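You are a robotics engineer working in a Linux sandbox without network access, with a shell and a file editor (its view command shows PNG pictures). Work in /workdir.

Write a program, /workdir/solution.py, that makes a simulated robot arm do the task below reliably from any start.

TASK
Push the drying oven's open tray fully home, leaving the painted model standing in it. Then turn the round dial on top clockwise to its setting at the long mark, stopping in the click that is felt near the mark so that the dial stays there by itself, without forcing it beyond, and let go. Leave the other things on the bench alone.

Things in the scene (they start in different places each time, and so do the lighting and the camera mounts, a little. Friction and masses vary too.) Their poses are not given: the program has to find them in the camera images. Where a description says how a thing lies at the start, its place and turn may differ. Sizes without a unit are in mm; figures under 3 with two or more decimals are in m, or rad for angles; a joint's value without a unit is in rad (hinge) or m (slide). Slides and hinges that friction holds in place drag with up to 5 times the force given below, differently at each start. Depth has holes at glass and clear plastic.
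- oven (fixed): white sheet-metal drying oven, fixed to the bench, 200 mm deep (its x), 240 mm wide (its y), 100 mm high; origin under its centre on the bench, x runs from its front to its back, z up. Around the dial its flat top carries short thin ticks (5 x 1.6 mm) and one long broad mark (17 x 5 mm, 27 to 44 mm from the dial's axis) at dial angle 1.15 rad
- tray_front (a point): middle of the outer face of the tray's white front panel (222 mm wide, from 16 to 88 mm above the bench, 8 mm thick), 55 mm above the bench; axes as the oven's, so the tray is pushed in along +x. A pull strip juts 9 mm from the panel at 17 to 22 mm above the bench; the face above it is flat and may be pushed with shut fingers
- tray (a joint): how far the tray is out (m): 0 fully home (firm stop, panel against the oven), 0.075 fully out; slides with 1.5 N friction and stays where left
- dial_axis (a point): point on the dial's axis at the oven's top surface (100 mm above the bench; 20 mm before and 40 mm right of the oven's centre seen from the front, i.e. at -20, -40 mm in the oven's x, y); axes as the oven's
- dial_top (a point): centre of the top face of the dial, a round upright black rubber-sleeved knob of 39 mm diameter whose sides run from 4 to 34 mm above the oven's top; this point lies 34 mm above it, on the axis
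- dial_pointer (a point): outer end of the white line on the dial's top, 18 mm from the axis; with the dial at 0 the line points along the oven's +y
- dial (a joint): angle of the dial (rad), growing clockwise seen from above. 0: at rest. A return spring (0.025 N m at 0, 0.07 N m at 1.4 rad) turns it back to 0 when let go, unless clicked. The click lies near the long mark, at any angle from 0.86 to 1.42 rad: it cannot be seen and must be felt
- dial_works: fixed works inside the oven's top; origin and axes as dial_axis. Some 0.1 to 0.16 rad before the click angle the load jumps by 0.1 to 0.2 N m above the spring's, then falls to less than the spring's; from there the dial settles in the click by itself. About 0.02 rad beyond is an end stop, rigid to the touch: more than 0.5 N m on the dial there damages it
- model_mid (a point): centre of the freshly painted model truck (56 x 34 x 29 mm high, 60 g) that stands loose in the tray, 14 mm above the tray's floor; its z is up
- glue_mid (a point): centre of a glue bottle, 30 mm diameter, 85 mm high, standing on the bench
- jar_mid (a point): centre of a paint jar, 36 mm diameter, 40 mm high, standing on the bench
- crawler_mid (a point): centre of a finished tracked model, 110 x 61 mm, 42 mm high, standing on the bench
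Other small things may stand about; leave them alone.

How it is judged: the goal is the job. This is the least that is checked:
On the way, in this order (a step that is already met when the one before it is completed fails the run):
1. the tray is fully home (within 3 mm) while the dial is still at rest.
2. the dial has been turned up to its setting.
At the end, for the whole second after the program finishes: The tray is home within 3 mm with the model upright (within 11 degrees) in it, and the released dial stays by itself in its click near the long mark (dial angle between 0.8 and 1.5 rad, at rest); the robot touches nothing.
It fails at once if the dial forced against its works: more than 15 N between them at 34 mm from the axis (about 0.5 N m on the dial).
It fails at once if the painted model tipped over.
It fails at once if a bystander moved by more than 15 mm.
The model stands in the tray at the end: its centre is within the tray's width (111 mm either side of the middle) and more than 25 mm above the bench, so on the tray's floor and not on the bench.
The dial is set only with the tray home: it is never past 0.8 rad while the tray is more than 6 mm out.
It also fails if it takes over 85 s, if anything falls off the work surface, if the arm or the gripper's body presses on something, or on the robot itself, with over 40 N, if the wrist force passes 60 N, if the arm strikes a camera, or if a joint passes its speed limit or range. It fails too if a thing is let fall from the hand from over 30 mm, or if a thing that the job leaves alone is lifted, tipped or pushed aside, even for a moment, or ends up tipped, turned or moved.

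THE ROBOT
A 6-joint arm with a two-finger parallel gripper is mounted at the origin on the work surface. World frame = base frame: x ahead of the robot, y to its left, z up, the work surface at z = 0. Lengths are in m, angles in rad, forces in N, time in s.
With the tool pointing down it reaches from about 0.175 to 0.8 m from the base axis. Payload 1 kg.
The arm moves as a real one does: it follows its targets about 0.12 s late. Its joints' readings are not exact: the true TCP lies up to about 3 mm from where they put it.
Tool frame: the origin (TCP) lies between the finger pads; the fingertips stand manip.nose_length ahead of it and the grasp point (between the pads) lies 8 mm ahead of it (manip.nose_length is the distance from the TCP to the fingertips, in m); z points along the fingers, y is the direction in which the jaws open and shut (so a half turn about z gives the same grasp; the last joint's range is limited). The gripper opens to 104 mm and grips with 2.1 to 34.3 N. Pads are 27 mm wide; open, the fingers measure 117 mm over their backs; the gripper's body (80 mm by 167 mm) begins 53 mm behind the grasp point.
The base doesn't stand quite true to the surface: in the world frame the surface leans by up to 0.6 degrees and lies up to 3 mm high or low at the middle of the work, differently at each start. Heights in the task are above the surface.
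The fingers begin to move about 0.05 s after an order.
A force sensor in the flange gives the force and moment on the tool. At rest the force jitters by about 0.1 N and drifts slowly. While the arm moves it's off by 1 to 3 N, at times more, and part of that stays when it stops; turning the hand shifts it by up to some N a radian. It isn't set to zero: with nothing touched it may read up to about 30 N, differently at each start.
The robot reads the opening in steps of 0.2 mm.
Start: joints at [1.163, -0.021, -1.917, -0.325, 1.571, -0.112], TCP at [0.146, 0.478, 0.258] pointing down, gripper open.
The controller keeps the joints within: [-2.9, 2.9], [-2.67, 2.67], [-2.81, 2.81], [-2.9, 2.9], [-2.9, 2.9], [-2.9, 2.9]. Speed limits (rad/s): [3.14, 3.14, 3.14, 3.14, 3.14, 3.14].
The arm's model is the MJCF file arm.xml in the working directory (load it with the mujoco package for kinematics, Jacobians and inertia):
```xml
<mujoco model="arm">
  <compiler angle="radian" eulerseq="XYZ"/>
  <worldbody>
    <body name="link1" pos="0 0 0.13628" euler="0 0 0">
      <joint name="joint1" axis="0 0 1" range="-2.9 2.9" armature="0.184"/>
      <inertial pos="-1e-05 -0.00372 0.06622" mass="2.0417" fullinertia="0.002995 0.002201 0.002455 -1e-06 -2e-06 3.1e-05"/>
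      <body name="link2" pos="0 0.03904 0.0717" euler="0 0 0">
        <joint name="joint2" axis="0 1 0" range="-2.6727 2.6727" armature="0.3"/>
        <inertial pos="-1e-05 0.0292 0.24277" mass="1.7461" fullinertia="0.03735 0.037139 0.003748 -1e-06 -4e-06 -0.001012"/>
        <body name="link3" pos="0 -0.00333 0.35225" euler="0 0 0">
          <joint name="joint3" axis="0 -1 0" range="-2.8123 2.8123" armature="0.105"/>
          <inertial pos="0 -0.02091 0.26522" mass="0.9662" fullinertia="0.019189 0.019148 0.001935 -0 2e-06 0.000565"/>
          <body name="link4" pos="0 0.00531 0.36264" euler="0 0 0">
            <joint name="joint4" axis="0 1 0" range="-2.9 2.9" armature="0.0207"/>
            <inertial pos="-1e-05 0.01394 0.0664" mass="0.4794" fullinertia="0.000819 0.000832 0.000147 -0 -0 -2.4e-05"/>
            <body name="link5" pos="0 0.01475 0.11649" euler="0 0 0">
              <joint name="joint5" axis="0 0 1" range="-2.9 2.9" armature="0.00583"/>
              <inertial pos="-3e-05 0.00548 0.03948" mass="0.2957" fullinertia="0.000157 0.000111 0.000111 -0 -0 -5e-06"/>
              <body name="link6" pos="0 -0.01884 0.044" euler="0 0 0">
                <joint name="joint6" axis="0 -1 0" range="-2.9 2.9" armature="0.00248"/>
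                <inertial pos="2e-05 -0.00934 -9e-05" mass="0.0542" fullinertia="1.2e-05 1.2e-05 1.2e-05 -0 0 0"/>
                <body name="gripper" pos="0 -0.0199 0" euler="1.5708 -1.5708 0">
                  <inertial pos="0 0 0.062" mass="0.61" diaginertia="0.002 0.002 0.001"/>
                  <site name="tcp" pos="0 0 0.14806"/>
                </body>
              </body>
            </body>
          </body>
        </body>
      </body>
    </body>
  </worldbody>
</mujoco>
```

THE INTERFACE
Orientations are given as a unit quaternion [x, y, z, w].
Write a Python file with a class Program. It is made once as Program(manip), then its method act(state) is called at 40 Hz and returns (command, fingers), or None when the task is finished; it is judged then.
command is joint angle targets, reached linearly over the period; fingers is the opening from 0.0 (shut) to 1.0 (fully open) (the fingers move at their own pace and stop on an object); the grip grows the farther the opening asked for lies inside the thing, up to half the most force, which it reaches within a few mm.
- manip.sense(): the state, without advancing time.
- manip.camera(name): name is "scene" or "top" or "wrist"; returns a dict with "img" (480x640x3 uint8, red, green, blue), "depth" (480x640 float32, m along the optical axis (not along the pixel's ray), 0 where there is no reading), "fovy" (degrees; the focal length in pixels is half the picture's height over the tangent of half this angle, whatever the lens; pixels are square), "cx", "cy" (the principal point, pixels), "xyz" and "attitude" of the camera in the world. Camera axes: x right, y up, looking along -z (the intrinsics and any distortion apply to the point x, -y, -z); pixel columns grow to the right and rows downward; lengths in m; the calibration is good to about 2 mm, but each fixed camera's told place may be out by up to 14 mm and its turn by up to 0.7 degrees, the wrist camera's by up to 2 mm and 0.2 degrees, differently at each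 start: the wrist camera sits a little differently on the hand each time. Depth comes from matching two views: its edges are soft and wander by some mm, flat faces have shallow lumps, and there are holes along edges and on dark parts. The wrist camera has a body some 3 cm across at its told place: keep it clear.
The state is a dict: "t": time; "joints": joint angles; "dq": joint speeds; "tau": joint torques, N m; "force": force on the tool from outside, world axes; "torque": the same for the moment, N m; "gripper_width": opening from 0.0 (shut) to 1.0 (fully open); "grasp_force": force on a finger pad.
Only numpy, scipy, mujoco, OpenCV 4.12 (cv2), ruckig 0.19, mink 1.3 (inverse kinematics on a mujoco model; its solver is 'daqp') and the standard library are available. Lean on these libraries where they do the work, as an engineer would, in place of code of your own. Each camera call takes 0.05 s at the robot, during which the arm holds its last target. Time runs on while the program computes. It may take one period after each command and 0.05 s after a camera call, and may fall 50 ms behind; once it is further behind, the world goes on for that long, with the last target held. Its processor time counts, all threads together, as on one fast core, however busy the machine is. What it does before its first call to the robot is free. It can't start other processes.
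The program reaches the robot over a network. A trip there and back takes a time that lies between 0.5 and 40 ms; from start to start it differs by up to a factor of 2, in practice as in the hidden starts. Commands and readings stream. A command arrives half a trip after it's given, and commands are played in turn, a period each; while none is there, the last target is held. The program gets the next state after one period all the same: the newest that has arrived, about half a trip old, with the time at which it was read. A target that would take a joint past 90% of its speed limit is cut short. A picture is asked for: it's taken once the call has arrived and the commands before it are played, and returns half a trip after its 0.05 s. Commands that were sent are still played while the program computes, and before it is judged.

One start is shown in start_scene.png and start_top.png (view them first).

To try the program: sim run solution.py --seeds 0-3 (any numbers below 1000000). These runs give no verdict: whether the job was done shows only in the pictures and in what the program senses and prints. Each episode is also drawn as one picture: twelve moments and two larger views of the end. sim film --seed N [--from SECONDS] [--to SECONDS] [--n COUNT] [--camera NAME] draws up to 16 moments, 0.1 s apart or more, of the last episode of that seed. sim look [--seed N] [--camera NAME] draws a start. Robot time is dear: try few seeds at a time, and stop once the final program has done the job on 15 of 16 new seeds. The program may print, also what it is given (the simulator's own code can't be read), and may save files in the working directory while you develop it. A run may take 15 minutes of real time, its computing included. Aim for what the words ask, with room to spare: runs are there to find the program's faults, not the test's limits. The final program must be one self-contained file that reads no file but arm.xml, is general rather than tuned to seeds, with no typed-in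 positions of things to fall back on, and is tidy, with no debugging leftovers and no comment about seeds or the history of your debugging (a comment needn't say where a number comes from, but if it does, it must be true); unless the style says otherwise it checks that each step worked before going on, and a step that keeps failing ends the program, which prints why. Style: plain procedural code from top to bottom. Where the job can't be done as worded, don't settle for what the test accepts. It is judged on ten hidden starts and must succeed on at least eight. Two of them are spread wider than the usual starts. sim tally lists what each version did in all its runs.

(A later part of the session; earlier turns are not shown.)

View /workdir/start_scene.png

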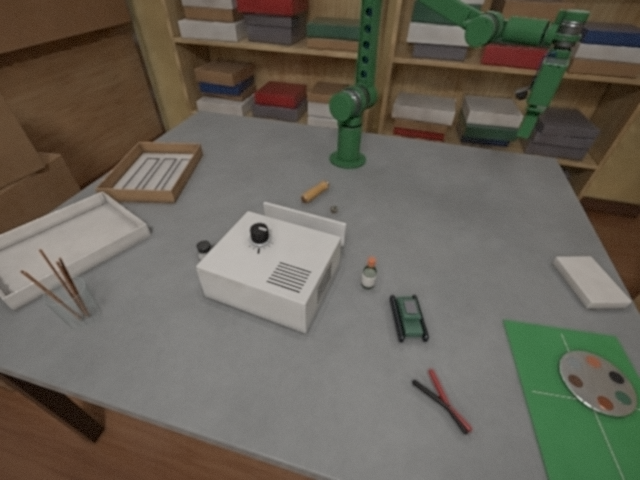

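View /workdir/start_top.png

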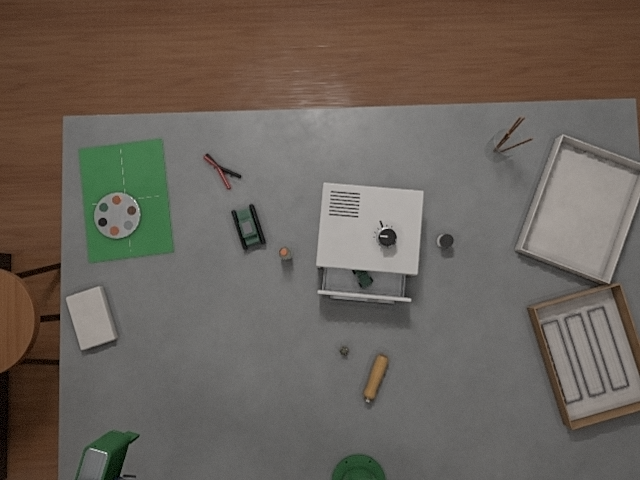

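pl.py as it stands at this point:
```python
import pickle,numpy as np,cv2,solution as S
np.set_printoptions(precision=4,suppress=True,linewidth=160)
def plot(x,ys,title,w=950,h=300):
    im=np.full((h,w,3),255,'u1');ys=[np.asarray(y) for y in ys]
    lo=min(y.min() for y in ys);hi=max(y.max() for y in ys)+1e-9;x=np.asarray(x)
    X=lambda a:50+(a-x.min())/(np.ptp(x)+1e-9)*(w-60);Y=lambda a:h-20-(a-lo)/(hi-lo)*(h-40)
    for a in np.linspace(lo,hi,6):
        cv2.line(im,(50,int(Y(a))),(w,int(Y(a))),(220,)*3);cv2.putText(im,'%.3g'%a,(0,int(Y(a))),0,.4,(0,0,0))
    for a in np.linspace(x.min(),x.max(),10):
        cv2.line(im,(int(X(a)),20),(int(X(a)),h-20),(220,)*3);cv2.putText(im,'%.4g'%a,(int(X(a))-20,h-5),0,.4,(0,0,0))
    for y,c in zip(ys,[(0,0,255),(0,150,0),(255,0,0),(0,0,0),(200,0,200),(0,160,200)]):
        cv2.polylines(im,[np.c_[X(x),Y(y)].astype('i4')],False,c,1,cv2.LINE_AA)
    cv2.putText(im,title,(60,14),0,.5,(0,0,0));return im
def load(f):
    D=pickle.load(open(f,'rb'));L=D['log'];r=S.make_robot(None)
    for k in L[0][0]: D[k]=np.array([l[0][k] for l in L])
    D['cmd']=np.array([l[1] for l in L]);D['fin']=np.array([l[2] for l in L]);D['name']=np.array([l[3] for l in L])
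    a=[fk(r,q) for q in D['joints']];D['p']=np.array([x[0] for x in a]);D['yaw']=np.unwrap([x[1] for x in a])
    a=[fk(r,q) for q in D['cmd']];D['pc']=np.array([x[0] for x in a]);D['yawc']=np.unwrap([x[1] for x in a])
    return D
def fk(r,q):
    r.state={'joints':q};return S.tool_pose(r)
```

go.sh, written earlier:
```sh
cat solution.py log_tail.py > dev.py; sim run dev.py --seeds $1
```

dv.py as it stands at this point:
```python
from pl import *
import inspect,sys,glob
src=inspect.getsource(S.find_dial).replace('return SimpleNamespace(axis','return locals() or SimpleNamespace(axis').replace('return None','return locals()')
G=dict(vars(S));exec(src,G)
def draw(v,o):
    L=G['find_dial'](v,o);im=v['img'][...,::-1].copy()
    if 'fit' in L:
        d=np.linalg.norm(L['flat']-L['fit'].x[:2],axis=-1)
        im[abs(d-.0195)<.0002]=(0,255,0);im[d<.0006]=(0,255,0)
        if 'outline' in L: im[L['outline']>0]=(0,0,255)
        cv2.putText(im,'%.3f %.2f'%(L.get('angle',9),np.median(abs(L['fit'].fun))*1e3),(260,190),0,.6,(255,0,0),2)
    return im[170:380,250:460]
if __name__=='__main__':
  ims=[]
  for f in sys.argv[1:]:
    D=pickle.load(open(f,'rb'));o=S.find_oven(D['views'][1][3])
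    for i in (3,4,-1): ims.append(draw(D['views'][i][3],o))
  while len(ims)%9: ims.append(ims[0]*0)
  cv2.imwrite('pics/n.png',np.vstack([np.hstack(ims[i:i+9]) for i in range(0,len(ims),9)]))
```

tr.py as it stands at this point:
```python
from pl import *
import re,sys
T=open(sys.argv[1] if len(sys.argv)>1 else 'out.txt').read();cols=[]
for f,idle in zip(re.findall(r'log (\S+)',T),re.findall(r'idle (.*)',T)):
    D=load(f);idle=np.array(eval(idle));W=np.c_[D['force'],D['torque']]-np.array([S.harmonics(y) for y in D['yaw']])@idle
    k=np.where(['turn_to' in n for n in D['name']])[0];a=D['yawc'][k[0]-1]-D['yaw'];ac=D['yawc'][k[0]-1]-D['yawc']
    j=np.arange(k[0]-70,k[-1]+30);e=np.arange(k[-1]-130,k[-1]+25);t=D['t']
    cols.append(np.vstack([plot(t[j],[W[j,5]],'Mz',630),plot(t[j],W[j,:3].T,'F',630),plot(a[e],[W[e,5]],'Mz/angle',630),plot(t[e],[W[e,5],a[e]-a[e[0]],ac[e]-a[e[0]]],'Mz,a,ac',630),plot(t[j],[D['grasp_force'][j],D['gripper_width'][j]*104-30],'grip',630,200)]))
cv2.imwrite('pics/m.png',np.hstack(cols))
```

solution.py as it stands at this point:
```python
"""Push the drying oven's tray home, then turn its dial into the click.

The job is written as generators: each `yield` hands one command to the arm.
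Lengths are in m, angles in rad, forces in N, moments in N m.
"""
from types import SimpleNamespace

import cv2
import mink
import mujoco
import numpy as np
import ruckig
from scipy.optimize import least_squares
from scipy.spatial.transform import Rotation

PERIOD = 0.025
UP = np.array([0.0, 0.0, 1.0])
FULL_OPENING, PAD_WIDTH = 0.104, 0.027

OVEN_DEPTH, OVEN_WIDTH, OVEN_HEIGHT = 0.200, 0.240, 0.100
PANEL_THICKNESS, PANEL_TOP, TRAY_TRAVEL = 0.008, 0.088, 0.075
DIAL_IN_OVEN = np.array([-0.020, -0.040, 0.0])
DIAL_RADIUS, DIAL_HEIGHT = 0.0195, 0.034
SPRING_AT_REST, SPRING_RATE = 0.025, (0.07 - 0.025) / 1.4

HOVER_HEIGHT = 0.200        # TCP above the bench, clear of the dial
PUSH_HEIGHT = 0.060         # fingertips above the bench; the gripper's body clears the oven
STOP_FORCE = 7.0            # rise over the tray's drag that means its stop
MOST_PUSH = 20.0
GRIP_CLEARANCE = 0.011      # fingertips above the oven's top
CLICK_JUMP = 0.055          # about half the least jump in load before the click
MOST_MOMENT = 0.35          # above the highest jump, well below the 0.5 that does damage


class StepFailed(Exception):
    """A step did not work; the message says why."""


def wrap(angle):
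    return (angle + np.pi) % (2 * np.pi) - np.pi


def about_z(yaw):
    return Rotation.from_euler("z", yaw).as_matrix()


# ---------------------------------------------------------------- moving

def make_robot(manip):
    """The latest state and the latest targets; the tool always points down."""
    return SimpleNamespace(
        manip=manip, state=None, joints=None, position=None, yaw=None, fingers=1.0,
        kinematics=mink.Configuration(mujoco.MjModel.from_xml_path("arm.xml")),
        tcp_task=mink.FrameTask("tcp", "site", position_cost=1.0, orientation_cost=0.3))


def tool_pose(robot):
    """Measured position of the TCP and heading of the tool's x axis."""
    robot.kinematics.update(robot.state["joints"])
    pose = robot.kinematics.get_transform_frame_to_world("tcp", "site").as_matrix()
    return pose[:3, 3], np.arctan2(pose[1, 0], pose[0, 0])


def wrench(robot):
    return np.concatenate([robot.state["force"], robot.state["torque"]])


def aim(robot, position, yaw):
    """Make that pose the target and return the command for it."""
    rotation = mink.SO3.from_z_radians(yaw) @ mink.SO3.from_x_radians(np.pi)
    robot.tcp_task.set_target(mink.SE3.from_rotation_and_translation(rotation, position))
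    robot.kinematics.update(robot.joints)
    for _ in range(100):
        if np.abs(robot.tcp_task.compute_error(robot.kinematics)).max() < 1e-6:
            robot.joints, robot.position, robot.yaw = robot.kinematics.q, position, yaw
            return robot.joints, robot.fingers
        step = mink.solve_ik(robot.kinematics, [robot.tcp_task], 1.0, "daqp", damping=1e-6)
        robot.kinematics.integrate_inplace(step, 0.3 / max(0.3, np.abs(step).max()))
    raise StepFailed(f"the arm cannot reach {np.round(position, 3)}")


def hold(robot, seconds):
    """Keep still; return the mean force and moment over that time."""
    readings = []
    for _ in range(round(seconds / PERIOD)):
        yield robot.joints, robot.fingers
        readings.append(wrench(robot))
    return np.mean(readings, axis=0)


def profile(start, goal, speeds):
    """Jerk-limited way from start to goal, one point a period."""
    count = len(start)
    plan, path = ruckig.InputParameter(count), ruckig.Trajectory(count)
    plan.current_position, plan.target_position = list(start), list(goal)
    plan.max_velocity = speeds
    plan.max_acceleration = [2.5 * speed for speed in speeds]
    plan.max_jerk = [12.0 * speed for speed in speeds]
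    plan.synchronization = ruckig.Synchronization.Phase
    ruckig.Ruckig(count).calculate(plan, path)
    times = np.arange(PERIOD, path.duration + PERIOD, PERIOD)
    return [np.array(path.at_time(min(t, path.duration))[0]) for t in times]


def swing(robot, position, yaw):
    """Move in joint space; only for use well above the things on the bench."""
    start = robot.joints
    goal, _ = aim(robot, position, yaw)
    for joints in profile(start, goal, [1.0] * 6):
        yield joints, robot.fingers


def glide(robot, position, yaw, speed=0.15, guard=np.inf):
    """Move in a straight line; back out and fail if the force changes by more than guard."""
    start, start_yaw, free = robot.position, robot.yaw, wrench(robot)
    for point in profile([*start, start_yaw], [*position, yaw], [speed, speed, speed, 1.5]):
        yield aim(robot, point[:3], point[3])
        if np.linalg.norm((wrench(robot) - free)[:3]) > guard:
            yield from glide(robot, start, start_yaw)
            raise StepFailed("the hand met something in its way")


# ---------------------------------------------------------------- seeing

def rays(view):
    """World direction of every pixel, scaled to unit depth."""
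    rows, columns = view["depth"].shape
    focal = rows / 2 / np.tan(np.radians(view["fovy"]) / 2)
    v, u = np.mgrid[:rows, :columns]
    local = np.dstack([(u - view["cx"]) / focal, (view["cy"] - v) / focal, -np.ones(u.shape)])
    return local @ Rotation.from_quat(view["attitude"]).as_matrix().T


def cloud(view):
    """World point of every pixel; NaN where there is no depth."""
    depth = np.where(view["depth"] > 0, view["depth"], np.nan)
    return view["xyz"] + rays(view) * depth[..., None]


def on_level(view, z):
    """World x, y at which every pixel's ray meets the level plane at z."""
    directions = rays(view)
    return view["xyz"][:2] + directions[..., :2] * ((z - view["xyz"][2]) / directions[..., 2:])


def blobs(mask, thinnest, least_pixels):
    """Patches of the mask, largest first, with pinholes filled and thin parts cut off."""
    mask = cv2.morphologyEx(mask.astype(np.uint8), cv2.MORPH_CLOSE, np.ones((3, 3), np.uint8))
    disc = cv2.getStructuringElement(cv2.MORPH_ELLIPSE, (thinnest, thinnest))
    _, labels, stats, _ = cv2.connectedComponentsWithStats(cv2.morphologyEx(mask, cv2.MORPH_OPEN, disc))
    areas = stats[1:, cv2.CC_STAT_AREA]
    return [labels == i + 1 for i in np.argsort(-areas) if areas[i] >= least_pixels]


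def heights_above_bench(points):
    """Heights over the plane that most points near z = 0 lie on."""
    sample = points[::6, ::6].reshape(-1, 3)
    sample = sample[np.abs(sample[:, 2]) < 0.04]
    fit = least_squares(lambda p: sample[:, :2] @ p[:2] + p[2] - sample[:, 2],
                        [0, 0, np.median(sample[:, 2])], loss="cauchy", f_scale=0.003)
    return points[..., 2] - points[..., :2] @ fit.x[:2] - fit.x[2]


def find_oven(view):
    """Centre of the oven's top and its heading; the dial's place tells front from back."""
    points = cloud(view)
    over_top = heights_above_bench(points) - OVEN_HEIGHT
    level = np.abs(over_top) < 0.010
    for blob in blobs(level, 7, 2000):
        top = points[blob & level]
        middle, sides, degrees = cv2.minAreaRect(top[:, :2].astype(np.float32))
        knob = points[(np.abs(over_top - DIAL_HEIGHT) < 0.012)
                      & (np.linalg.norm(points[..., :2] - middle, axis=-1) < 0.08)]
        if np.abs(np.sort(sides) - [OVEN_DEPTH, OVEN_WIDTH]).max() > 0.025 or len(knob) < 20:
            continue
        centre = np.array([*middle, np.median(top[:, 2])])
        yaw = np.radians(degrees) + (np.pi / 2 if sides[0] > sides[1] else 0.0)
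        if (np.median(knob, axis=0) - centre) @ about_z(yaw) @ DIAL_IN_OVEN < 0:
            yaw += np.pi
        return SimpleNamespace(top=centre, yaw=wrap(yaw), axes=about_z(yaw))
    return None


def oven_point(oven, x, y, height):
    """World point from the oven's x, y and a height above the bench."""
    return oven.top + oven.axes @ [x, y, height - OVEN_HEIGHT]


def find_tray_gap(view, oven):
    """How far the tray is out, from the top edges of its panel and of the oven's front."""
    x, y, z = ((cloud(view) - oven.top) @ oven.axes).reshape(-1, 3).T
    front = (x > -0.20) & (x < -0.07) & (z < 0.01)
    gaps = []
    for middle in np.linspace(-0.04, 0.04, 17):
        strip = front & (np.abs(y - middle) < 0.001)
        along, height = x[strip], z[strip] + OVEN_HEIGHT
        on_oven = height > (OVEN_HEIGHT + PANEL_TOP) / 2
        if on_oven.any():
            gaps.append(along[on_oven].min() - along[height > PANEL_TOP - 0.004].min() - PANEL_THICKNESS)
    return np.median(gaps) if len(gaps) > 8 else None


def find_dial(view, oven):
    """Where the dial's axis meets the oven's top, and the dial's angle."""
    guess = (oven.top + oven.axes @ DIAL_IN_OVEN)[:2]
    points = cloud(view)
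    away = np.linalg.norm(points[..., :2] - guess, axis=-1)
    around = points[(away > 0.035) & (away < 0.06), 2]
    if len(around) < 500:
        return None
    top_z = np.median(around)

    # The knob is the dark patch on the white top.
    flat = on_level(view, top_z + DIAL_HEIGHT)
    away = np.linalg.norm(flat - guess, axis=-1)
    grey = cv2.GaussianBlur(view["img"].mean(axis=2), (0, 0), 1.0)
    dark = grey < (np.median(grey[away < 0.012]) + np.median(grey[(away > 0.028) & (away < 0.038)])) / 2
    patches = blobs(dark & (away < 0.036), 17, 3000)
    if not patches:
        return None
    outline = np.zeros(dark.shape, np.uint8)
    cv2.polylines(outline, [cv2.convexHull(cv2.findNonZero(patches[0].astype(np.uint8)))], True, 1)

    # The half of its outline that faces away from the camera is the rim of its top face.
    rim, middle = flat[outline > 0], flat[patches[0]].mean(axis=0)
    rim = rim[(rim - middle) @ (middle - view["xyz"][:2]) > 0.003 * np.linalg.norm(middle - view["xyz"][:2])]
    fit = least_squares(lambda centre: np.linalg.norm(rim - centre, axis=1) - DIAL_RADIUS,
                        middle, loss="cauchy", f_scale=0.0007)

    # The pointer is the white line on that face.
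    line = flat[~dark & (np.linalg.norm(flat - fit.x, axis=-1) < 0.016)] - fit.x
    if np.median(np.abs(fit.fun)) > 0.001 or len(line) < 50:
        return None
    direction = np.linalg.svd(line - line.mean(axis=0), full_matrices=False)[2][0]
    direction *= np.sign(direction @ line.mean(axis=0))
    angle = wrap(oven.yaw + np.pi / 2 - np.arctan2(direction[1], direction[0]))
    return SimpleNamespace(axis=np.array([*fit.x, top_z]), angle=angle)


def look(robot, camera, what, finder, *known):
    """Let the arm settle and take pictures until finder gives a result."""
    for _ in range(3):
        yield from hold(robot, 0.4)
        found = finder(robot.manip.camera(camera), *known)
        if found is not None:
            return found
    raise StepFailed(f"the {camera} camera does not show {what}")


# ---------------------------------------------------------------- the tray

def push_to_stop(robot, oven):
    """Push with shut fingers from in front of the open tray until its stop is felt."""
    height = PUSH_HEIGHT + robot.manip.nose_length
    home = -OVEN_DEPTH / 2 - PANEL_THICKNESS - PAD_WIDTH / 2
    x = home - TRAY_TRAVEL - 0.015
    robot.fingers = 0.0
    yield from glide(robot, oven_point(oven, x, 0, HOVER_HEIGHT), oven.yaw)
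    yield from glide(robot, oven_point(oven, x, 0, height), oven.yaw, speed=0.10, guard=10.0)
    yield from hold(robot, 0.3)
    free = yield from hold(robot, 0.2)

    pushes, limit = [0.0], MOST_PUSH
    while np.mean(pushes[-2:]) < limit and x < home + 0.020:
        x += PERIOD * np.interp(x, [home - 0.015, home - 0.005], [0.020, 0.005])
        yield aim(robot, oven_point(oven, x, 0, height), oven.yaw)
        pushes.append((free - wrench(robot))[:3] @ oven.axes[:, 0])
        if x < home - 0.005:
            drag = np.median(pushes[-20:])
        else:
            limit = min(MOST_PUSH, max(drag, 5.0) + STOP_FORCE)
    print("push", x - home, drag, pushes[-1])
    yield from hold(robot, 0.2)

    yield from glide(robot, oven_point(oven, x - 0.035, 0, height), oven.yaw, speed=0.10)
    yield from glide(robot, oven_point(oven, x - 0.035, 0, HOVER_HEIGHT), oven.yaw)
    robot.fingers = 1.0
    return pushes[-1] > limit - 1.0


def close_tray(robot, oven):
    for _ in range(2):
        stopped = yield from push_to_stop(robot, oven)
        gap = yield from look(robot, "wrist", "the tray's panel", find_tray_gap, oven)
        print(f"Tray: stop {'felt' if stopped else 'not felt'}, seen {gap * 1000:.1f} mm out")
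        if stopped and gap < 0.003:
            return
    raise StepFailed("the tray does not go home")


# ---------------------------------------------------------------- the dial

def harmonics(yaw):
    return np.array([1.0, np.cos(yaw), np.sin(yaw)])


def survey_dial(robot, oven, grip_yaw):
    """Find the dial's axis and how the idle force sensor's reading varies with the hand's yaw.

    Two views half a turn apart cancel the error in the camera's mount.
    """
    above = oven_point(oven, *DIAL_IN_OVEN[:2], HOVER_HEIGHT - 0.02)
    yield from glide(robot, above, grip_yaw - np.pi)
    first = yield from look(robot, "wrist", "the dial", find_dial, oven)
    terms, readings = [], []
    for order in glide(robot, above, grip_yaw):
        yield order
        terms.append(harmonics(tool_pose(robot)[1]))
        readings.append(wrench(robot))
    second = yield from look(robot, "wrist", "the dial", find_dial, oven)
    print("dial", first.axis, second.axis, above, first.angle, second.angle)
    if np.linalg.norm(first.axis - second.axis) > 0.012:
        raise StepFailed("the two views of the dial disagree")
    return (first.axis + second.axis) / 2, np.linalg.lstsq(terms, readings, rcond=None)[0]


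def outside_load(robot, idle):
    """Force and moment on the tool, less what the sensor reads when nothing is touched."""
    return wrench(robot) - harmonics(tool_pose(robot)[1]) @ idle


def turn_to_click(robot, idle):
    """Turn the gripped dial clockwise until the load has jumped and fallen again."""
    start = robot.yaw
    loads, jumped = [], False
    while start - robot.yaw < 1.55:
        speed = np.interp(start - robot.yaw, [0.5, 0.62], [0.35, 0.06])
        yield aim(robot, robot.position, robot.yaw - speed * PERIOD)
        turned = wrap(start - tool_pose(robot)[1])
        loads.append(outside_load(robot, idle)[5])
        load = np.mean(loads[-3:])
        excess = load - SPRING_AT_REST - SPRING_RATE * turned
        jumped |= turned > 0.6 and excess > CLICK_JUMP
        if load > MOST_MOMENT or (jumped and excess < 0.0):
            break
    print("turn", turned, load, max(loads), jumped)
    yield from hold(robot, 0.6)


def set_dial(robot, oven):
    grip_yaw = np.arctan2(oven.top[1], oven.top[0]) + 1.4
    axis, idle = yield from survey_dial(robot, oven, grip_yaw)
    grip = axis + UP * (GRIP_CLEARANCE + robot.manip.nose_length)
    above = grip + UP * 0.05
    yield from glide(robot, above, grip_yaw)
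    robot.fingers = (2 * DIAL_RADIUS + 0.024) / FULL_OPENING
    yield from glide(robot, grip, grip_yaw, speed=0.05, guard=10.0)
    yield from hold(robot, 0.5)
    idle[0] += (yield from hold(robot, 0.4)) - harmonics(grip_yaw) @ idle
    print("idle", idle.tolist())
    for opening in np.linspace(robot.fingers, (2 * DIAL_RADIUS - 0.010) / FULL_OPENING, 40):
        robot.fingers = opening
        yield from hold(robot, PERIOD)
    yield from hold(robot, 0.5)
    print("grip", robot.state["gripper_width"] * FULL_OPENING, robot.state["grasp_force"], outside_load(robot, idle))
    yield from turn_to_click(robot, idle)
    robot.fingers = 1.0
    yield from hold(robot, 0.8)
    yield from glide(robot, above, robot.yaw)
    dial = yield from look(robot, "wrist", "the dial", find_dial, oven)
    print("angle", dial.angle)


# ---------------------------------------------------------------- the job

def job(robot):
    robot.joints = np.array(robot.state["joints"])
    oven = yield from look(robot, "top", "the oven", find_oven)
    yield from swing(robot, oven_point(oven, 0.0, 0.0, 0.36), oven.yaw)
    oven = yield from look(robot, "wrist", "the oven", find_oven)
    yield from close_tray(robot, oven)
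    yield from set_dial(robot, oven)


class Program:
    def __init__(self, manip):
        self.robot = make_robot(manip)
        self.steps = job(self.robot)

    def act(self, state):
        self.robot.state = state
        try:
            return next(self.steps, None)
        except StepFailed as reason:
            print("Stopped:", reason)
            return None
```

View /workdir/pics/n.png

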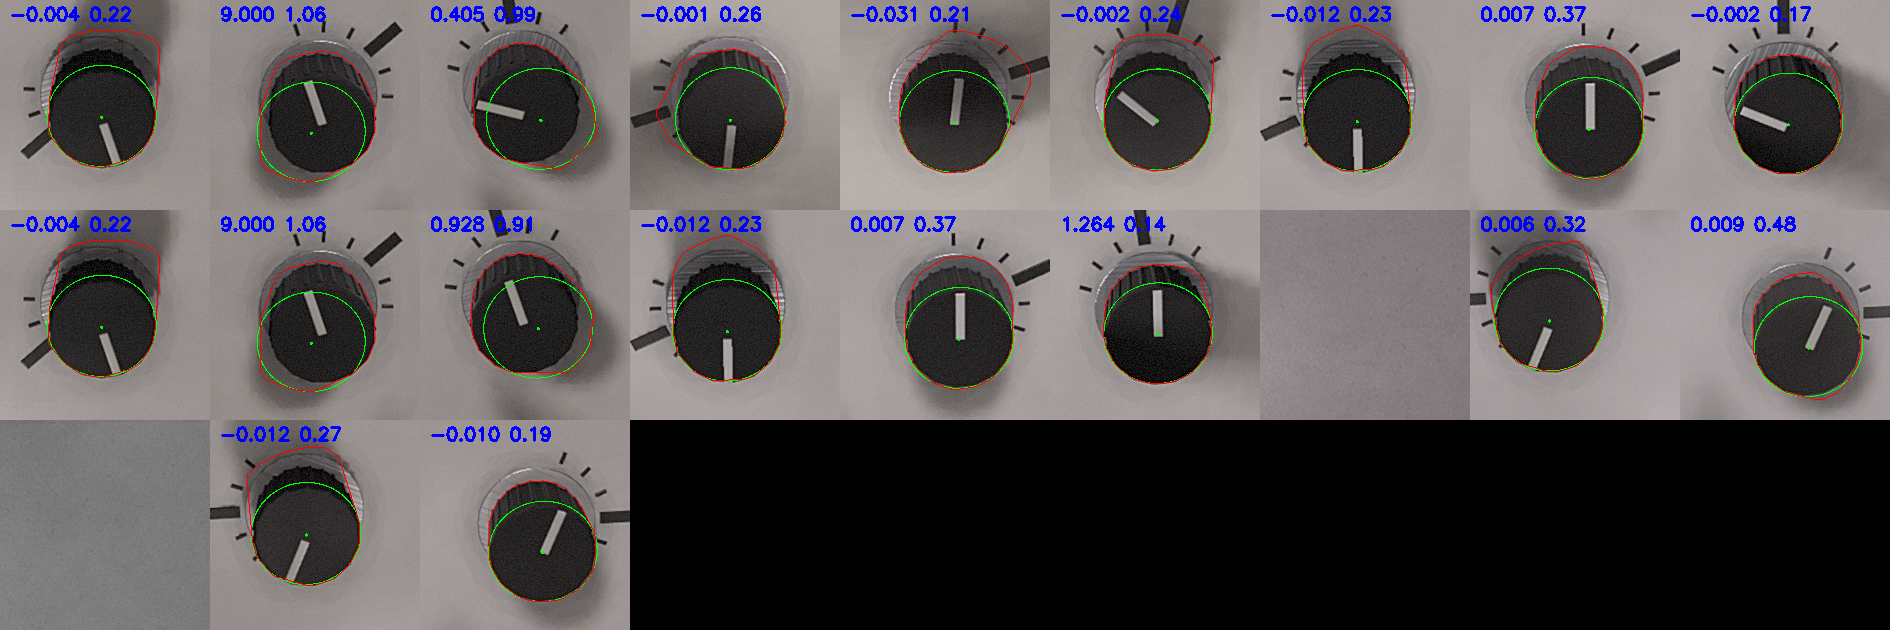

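```bash
cd /workdir; cat > ed.py <<'E'
s=open('solution.py').read()
def swap(a,b,new):
    global s
    i=s.index(a);j=s.index(b,i);s=s[:i]+new+s[j:]
swap('def rays(view)','def blobs','''def focal_length(view):
    return len(view["depth"]) / 2 / np.tan(np.radians(view["fovy"]) / 2)


def cloud(view):
    """World point of every pixel; NaN where there is no depth."""
    depth = np.where(view["depth"] > 0, view["depth"], np.nan)
    v, u = np.indices(depth.shape)
    scale = depth / focal_length(view)
    local = np.dstack([(u - view["cx"]) * scale, (view["cy"] - v) * scale, -depth])
    return view["xyz"] + local @ Rotation.from_quat(view["attitude"]).as_matrix().T


def brightness_at(view, points):
    """Grey level of the picture at a grid of world points."""
    local = (points - view["xyz"]) @ Rotation.from_quat(view["attitude"]).as_matrix()
    scale = focal_length(view) / -local[..., 2]
    pixels = np.dstack([view["cx"] + local[..., 0] * scale, view["cy"] - local[..., 1] * scale])
    grey = cv2.GaussianBlur(view["img"].mean(axis=2, dtype=np.float32), (0, 0), 1.0)
    return cv2.remap(grey, pixels.astype(np.float32), None, cv2.INTER_LINEAR, borderMode=cv2.BORDER_REPLICATE)


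def level_grid(reach, step=0.0002):
    """Square grid of level offsets, out to reach on every side."""
    count = round(reach / step)
    x, y = step * np.mgrid[-count:count + 1, -count:count + 1]
    return np.dstack([x, y, np.zeros(x.shape)])


''')
swap('def find_dial','def look','''def find_dial(view, oven):
    """Where the dial's axis meets the oven's top, and the dial's angle."""
    guess = oven.top + oven.axes @ DIAL_IN_OVEN
    points = cloud(view)
    away = np.linalg.norm(points[..., :2] - guess[:2], axis=-1)
    around = points[(away > 0.035) & (away < 0.06), 2]
    if len(around) < 500:
        return None
    guess[2] = np.median(around) + DIAL_HEIGHT

    # The far half of the knob's top rim is a sharp dark-to-light edge, even in shadow.
    offsets = level_grid(DIAL_RADIUS + 0.001)
    radii = np.linalg.norm(offsets, axis=-1)
    rim = (np.abs(radii - DIAL_RADIUS) < 0.001) & (offsets @ (guess - view["xyz"]) > 0)
    outer, inner = rim & (radii > DIAL_RADIUS), rim & (radii <= DIAL_RADIUS)
    template = (outer / outer.sum() - inner / inner.sum()).astype(np.float32)
    grid = guess + level_grid(DIAL_RADIUS + 0.016)
    contrast = cv2.matchTemplate(np.log(brightness_at(view, grid) + 10), template, cv2.TM_CCORR)
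    row, column = np.array(np.unravel_index(contrast.argmax(), contrast.shape)) + len(template) // 2
    centre = grid[row, column]

    # The pointer is the white line on the top face.
    grey, face = brightness_at(view, centre + offsets), radii < 0.016
    black, white = np.percentile(grey[face], [50, 98.5])
    if contrast.max() < 0.2 or white < black + 15:
        return None
    line = offsets[face & (grey > (black + white) / 2)]
    direction = np.linalg.svd(line - line.mean(axis=0), full_matrices=False)[2][0]
    direction *= np.sign(direction @ line.mean(axis=0))
    angle = wrap(oven.yaw + np.pi / 2 - np.arctan2(direction[1], direction[0]))
    return SimpleNamespace(axis=centre - UP * DIAL_HEIGHT, angle=angle)


''')
swap('def turn_to_click','def set_dial','''def turn_to_click(robot, idle):
    """Turn the gripped dial clockwise until the load has jumped and fallen again."""
    start = robot.yaw
    loads, jumped, n = [], False, 0
    while start - robot.yaw < 1.55:
        speed = 0.05 if n > NFAST else FAST
        yield aim(robot, robot.position, robot.yaw - speed * PERIOD)
        turned = wrap(start - tool_pose(robot)[1])
        loads.append(outside_load(robot, idle)[5])
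        excess = np.mean(loads[-2:]) - SPRING_AT_REST - SPRING_RATE * turned
        jumped |= turned > 0.6 and excess > CLICK_JUMP
        n += jumped
        if n > 10 and np.mean(loads[-8:]) < np.median(loads[-n-15:-n]):
            break
        if loads[-1] > 0.5 or (n > 10 and np.mean(loads[-3:]) > min(loads[-n+5:]) + 0.13): print("LIMIT"); break
    print("turn", turned, max(loads), jumped)
    yield from hold(robot, 0.6)


''')
open('solution.py','w').write(s)
E
python ed.py; cat > dv.py <<'E'
from pl import *
import inspect,sys,glob
src=inspect.getsource(S.find_dial).replace('return SimpleNamespace(axis','return locals() or SimpleNamespace(axis').replace('return None','return locals()')
G=dict(vars(S));exec(src,G)
def draw(v,o):
    L=G['find_dial'](v,o)
    if 'centre' not in L: return np.zeros((201,201,3),'u1')
    g=S.level_grid(.03,.0003);im=cv2.cvtColor(np.clip(S.brightness_at(v,L['centre']+g)*1.3,0,255).astype('u1'),8)
    d=np.linalg.norm(g,axis=-1);im[abs(d-.0195)<.00015]=(0,255,0);im[d<.0005]=(0,255,0)
    cv2.putText(im,'%.3f %.2f'%(L.get('angle',9),L['contrast'].max()),(5,18),0,.6,(255,0,0),2)
    return im
if __name__=='__main__':
  ims=[]
  for f in sys.argv[1:]:
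    D=pickle.load(open(f,'rb'));o=S.find_oven(D['views'][1][3])
    for i in (3,4,-1): ims.append(draw(D['views'][i][3],o))
  while len(ims)%9: ims.append(ims[0]*0)
  cv2.imwrite('pics/n.png',np.vstack([np.hstack(ims[i:i+9]) for i in range(0,len(ims),9)]))
E
python dv.py d/r2181* d/r2182* d/r2178*
```

View /workdir/pics/n.png

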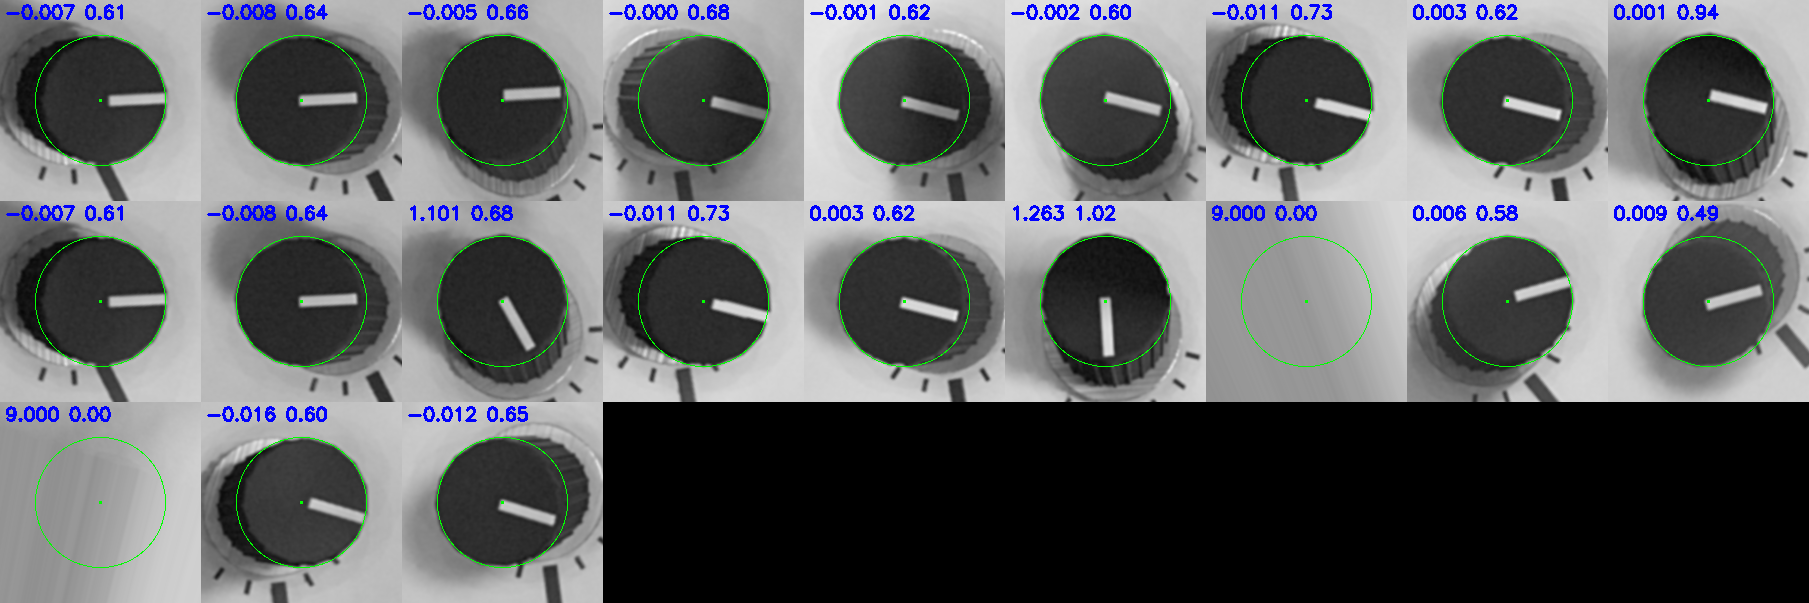

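```bash
cd /workdir; (cat solution.py; echo "FAST=0.25;NFAST=0"; cat log_tail.py) > dev.py; sim run dev.py --seeds 3-5 > out.txt; grep -v idle out.txt
cat > tr.py <<'E'
from pl import *
import re,sys
T=open(sys.argv[1] if len(sys.argv)>1 else 'out.txt').read();cols=[]
for f in re.findall(r'log (\S+)',T):
    D=load(f);k=np.where(['turn_to' in n for n in D['name']])[0]
    if not len(k): continue
    s=np.where([n.endswith('survey_dial') for n in D['name']])[0];H=np.array([S.harmonics(y) for y in D['yaw']]);W=np.c_[D['force'],D['torque']]
    W=W-H@np.linalg.lstsq(H[s],W[s],rcond=None)[0];W-=W[k[0]-75:k[0]-60].mean(0)
    a=D['yawc'][k[0]-1]-D['yaw'];pk=k[W[k,5].argmax()];e=np.arange(pk-25,k[-1]+1)
    print(f,'peak %.3f at %.3f end %.3f load %.3f maxF %.1f'%(W[pk,5],a[pk],a[k[-1]],W[k[-5:],5].mean(),np.linalg.norm(W[k,:3],axis=1).max()))
    cols.append(plot(a[e],[W[e,5],.025+.032*a[e]],f,630,330))
while len(cols)%3: cols.append(cols[0]*0)
cv2.imwrite('pics/m.png',np.vstack([np.hstack(cols[i:i+3]) for i in range(0,len(cols),3)]))
E
python tr.py
```

View /workdir/pics/m.png

```text
seed 3: ran (36.78 s, 0.07 s of it while the program computed)
  peaks (forces smoothed over 0.04 s; joint_speed as a share of its limit): {'wrist_N': 17.31, 'joint_speed': 0.49}
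  printed:
    push 0.0028416838790212284 3.011681170064892 12.622048444475942
    Tray: stop felt, seen 0.1 mm out
    dial [ 0.60324261 -0.10844332  0.09821169] [ 0.60464261 -0.10344332  0.0983209 ] [ 0.60244261 -0.10444332  0.17832208] -0.006547605291112202 -0.007513700934391743
    grip 0.03844812030075188 17.145608067512512 [ 3.09493678 -0.49729042 -1.42769837 -0.09714205 -0.51142234  0.0043224 ]
    turn 1.0913306230213555 0.41483245427732124 True
    angle 1.0981897605317332
    log d/r218460413.pk
seed 4: ran (36.36 s)
  peaks (forces smoothed over 0.04 s; joint_speed as a share of its limit): {'wrist_N': 18.16, 'joint_speed': 0.48}
  printed:
    push 0.00446668387902123 6.188352979079474 14.054296524324341
    Tray: stop felt, seen 0.2 mm out
    dial [ 0.61662504 -0.03380869  0.10089866] [ 0.61782504 -0.02840869  0.1010441 ] [ 0.61522504 -0.03020869  0.17951403] -0.00011968202334022848 -0.0008082483483220493
    grip 0.03863659147869674 17.144326215659476 [ 2.07609074 -0.07724525 -0.41917036 -0.03058134 -0.26838873  0.00775858]
    turn 1.0595924161442092 0.39345738079552295 True
    angle 1.0619931026582012
    log d/r218460994.pk
seed 5: ran (35.28 s, 0.07 s of it while the program computed)
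  peaks (forces smoothed over 0.04 s; joint_speed as a share of its limit): {'wrist_N': 16.89, 'joint_speed': 0.48}
  printed:
    push 0.0008416838790212267 5.078523087938387 13.03410005783997
    Tray: stop felt, seen -0.0 mm out
    dial [ 0.56837767 -0.05886511  0.098014  ] [ 0.57157767 -0.05026511  0.09822484] [ 0.56957767 -0.05446511  0.17814222] 0.00037778071426952664 0.003521288215440954
    grip 0.03844812030075188 17.147760093212128 [ 1.55800865 -0.30795612 -0.39239636 -0.04505799 -0.22402681  0.00806926]
    turn 1.0335233817058755 0.3272963543962516 True
    angle 1.0372954164654846
    log d/r218460179.pk
seed 3 drawn, picture: /workdir/pics/film_12_3.png
seed 4 drawn, picture: /workdir/pics/film_12_4.png
seed 5 drawn, picture: /workdir/pics/film_12_5.png
3 run
d/r218460413.pk peak 0.415 at 0.973 end 1.097 load 0.042 maxF 7.3
d/r218460994.pk peak 0.393 at 0.948 end 1.066 load 0.043 maxF 8.3
d/r218460179.pk peak 0.327 at 0.943 end 1.040 load 0.048 maxF 5.8
```

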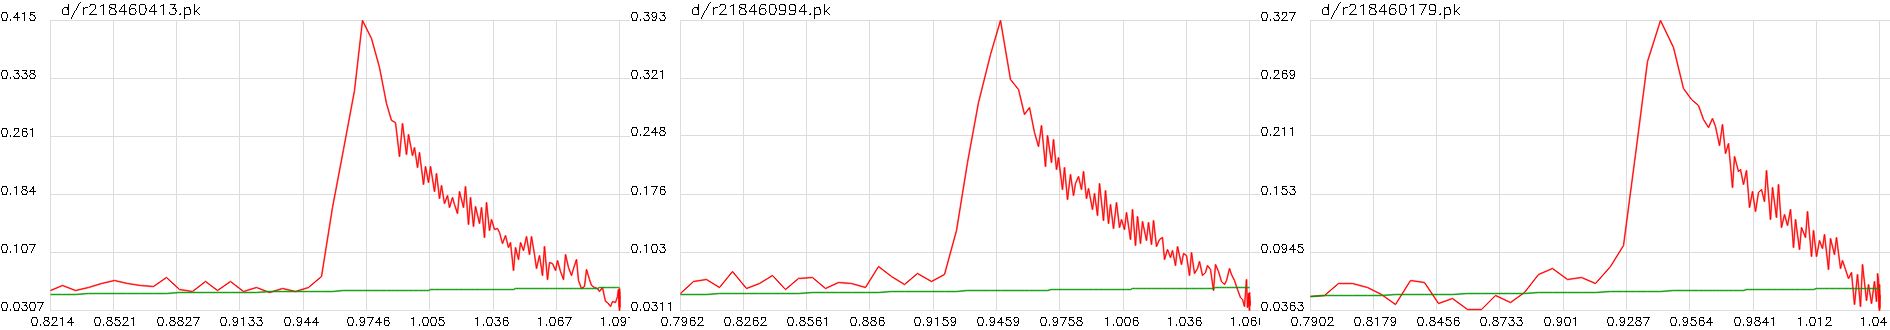

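```bash
cd /workdir; cat > ed.py <<'E'
s=open('solution.py').read()
def swap(a,b,new):
    global s
    i=s.index(a);j=s.index(b,i);s=s[:i]+new+s[j:]
swap('SPRING_AT_REST,','class StepFailed','''SPRING_RATE = (0.07 - 0.025) / 1.4

SURVEY_HEIGHT = 0.360       # TCP above the bench, with the whole oven in the wrist camera's view
HOVER_HEIGHT = 0.200        # TCP above the bench, clear of the dial
PUSH_HEIGHT = 0.060         # fingertips above the bench; the gripper's body clears the oven
GRIP_CLEARANCE = 0.011      # fingertips above the oven's top

STOP_FORCE = 7.0            # rise over the tray's drag that means its stop
MOST_PUSH = 20.0
CLICK_JUMP = 0.05           # half the least jump in load before the click
STOP_RISE = 0.04            # rise in the falling load that means the dial's end stop
MOST_MOMENT = 0.45          # the dial is not turned on against more than this
CREEP_SPEED = 0.035         # rad/s, from the jump to the click


''')
swap('def push_to_stop','# ---------------------------------------------------------------- the dial','''def push_to_stop(robot, oven, x, home, height):
    """Push along the oven's x, slowly near home; return whether the stop was felt."""
    free = yield from hold(robot, 0.2)
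    pushes, limit = [], MOST_PUSH
    while x < home + 0.020:
        x += PERIOD * np.interp(x, [home - 0.015, home - 0.005], [0.020, 0.005])
        yield aim(robot, oven_point(oven, x, 0.0, height), oven.yaw)
        pushes.append((free - wrench(robot))[:3] @ oven.axes[:, 0])
        if x < home - 0.005:
            drag = max(np.median(pushes[-20:]), 5.0)
        else:
            limit = min(drag + STOP_FORCE, MOST_PUSH)
        if np.mean(pushes[-2:]) > limit:
            return True
    return False


def close_tray(robot, oven):
    """Push the tray home with shut fingers and check it with the wrist camera."""
    height = PUSH_HEIGHT + robot.manip.nose_length
    home = -OVEN_DEPTH / 2 - PANEL_THICKNESS - PAD_WIDTH / 2
    start = home - TRAY_TRAVEL - 0.015
    robot.fingers = 0.0
    yield from glide(robot, oven_point(oven, start, 0.0, HOVER_HEIGHT), oven.yaw)
    yield from glide(robot, oven_point(oven, start, 0.0, height), oven.yaw, speed=0.10, guard=10.0)
    yield from hold(robot, 0.3)
    stopped = yield from push_to_stop(robot, oven, start, home, height)
    yield from hold(robot, 0.2)

    yield from glide(robot, robot.position - 0.035 * oven.axes[:, 0], oven.yaw, speed=0.10)
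    yield from glide(robot, robot.position + UP * (HOVER_HEIGHT - height), oven.yaw)
    robot.fingers = 1.0
    if not stopped:
        raise StepFailed("the tray's stop was not felt")
    gap = yield from look(robot, "wrist", "the tray's panel", find_tray_gap, oven)
    if gap > 0.002:
        raise StepFailed(f"the tray is still {gap * 1000:.1f} mm out")
    print(f"The tray is home (gap seen: {gap * 1000:.1f} mm).")


''')
swap('    print("dial", first','def outside_load','''    if np.linalg.norm(first.axis - second.axis) > 0.018:
        raise StepFailed("the two views of the dial disagree")
    if abs(second.angle) > 0.1:
        raise StepFailed(f"the dial is not at rest but at {second.angle:.2f} rad")
    return (first.axis + second.axis) / 2, np.linalg.lstsq(terms, readings, rcond=None)[0]


''')
swap('def outside_load','class Program','''def dial_load(robot, idle):
    """Moment with which the dial resists a clockwise turn."""
    return (wrench(robot) - harmonics(tool_pose(robot)[1]) @ idle)[5]


def grip_dial(robot):
    """Shut the fingers gently on the knob; return whether they hold it."""
    for opening in np.linspace(robot.fingers, (2 * DIAL_RADIUS - 0.010) / FULL_OPENING, 40):
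        robot.fingers = opening
        yield from hold(robot, PERIOD)
    yield from hold(robot, 0.4)
    width = robot.state["gripper_width"] * FULL_OPENING
    return abs(width - 2 * DIAL_RADIUS) < 0.003 and robot.state["grasp_force"] > 10.0


def turn_to_click(robot, idle, to_the_stop):
    """Turn the gripped dial clockwise into its click; return what went wrong, if anything.

    The click is where the load, having jumped, falls below the spring's. A light touch of
    the end stop also ends the turn, and is the only thing that does if to_the_stop is set.
    """
    start = robot.yaw
    loads = []      # less the spring's growth with the angle, so level until the jump

    def advance(speed):
        yield aim(robot, robot.position, robot.yaw - speed * PERIOD)
        loads.append(dial_load(robot, idle) - SPRING_RATE * (start - robot.yaw))

    # Turn briskly to short of the earliest jump, then slowly until the jump is felt.
    while start - robot.yaw < 0.6:
        yield from advance(np.interp(start - robot.yaw, [0.0, 0.05, 0.45, 0.6], [0.1, 0.3, 0.3, 0.1]))
    while np.mean(loads[-3:]) < np.median(loads[-40:-6]) + CLICK_JUMP:
        if start - robot.yaw > 1.45:
            return "no click was felt"
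        yield from advance(0.1)
    spring, jump_yaw, trough = np.median(loads[-40:-6]), robot.yaw, np.inf

    # Creep over the hump and down its far side.
    while jump_yaw - robot.yaw < 0.25:
        yield from advance(CREEP_SPEED)
        if dial_load(robot, idle) > MOST_MOMENT:
            yield from hold(robot, 0.3)
            if dial_load(robot, idle) > MOST_MOMENT:
                return "the dial resists too much"
        load = np.mean(loads[-8:])
        if jump_yaw - robot.yaw > 0.05:
            trough = min(trough, load)
        if np.mean(loads[-4:]) > trough + STOP_RISE or (load < spring and not to_the_stop):
            return None
    return "the load did not fall after its jump"


def set_dial(robot, oven, to_the_stop):
    """Grip the dial, turn it into its click, let go and check that it stays."""
    grip_yaw = np.arctan2(oven.top[1], oven.top[0]) + 1.4      # keeps the last joint in range
    axis, idle = yield from survey_dial(robot, oven, grip_yaw)
    grip = axis + UP * (GRIP_CLEARANCE + robot.manip.nose_length)
    above = grip + UP * 0.05
    yield from glide(robot, above, grip_yaw)
    robot.fingers = (2 * DIAL_RADIUS + 0.024) / FULL_OPENING
    yield from glide(robot, grip, grip_yaw, speed=0.05, guard=10.0)
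    yield from hold(robot, 0.4)
    idle[0] += (yield from hold(robot, 0.4)) - harmonics(grip_yaw) @ idle

    fault = "the fingers do not hold the dial"
    if (yield from grip_dial(robot)):
        fault = yield from turn_to_click(robot, idle, to_the_stop)
    yield from hold(robot, 0.3)
    robot.fingers = 1.0
    yield from hold(robot, 0.6)
    yield from glide(robot, above, robot.yaw)
    if fault:
        raise StepFailed(fault)

    yield from hold(robot, 0.5)
    dial = yield from look(robot, "wrist", "the dial", find_dial, oven)
    if not 0.8 < dial.angle < 1.5:
        raise StepFailed(f"the dial did not stay in its click but went to {dial.angle:.2f} rad")
    print(f"The dial stays by itself at {dial.angle:.2f} rad.")


# ---------------------------------------------------------------- the job

def job(robot):
    robot.joints = np.array(robot.state["joints"])
    oven = yield from look(robot, "top", "the oven", find_oven)
    yield from swing(robot, oven_point(oven, 0.0, 0.0, SURVEY_HEIGHT), oven.yaw)
    oven = yield from look(robot, "wrist", "the oven", find_oven)

    try:
        yield from close_tray(robot, oven)
    except StepFailed as reason:
        print("Trying the tray again:", reason)
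        yield from close_tray(robot, oven)

    try:
        yield from set_dial(robot, oven, to_the_stop=False)
    except StepFailed as reason:
        print("Trying the dial again:", reason)
        yield from set_dial(robot, oven, to_the_stop=True)


''')
s=s.replace('''    above = oven_point(oven, *DIAL_IN_OVEN[:2], HOVER_HEIGHT - 0.02)
''','''    above = oven_point(oven, *DIAL_IN_OVEN[:2], HOVER_HEIGHT - 0.02)
    robot.fingers = 1.0
''')
open('solution.py','w').write(s)
E
python ed.py; sed -i 's/W\[k\[0\]-75:k\[0\]-60\]/W[k[0]-72:k[0]-58]/; s/pk-25/pk-35/; s/k\[-1\]+1)/k[-1]+12)/' tr.py; sh go.sh 10-15 > out.txt; cat out.txt; python tr.py
```

View /workdir/pics/m.png

```text
seed 10: ran (37.63 s)
  peaks (forces smoothed over 0.04 s; joint_speed as a share of its limit): {'wrist_N': 18.01, 'joint_speed': 0.48}
  printed:
    The tray is home (gap seen: 0.1 mm).
    The dial stays by itself at 0.91 rad.
    log d/r218615255.pk
seed 11: ran (42.23 s, 0.07 s of it while the program computed)
  peaks (forces smoothed over 0.04 s; joint_speed as a share of its limit): {'wrist_N': 16.07, 'joint_speed': 0.48}
  printed:
    The tray is home (gap seen: -0.2 mm).
    The dial stays by itself at 1.33 rad.
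    log d/r218621496.pk
seed 12: ran (38.55 s)
  peaks (forces smoothed over 0.04 s; joint_speed as a share of its limit): {'wrist_N': 18.89, 'joint_speed': 0.48}
  printed:
    The tray is home (gap seen: -0.3 mm).
    The dial stays by itself at 0.97 rad.
    log d/r218614956.pk
seed 13: ran (42.15 s, 0.05 s of it while the program computed)
  peaks (forces smoothed over 0.04 s; joint_speed as a share of its limit): {'wrist_N': 15.42, 'joint_speed': 0.48}
  printed:
    The tray is home (gap seen: 0.1 mm).
    The dial stays by itself at 1.35 rad.
    log d/r218622826.pk
seed 14: ran (40.98 s)
  peaks (forces smoothed over 0.04 s; joint_speed as a share of its limit): {'wrist_N': 16.25, 'joint_speed': 0.49}
  printed:
    The tray is home (gap seen: 0.1 mm).
    The dial stays by itself at 1.15 rad.
    log d/r218674483.pk
seed 15: ran (37.73 s, 0.07 s of it while the program computed)
  peaks (forces smoothed over 0.04 s; joint_speed as a share of its limit): {'wrist_N': 17.43, 'joint_speed': 0.48}
  printed:
    The tray is home (gap seen: 0.2 mm).
    The dial stays by itself at 0.93 rad.
    log d/r218674164.pk
seed 10 drawn, picture: /workdir/pics/film_18_10.png
seed 11 drawn, picture: /workdir/pics/film_18_11.png
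seed 12 drawn, picture: /workdir/pics/film_18_12.png
seed 13 drawn, picture: /workdir/pics/film_18_13.png
seed 14 drawn, picture: /workdir/pics/film_18_14.png
seed 15 drawn, picture: /workdir/pics/film_18_15.png
6 run
d/r218615255.pk peak 0.380 at 0.814 end 0.908 load 0.048 maxF 7.5
d/r218621496.pk peak 0.316 at 1.231 end 1.333 load 0.068 maxF 7.8
d/r218614956.pk peak 0.424 at 0.866 end 0.968 load 0.076 maxF 8.5
d/r218622826.pk peak 0.424 at 1.246 end 1.355 load 0.075 maxF 9.1
d/r218674483.pk peak 0.383 at 1.033 end 1.142 load 0.064 maxF 8.7
d/r218674164.pk peak 0.438 at 0.821 end 0.926 load 0.070 maxF 7.1
```

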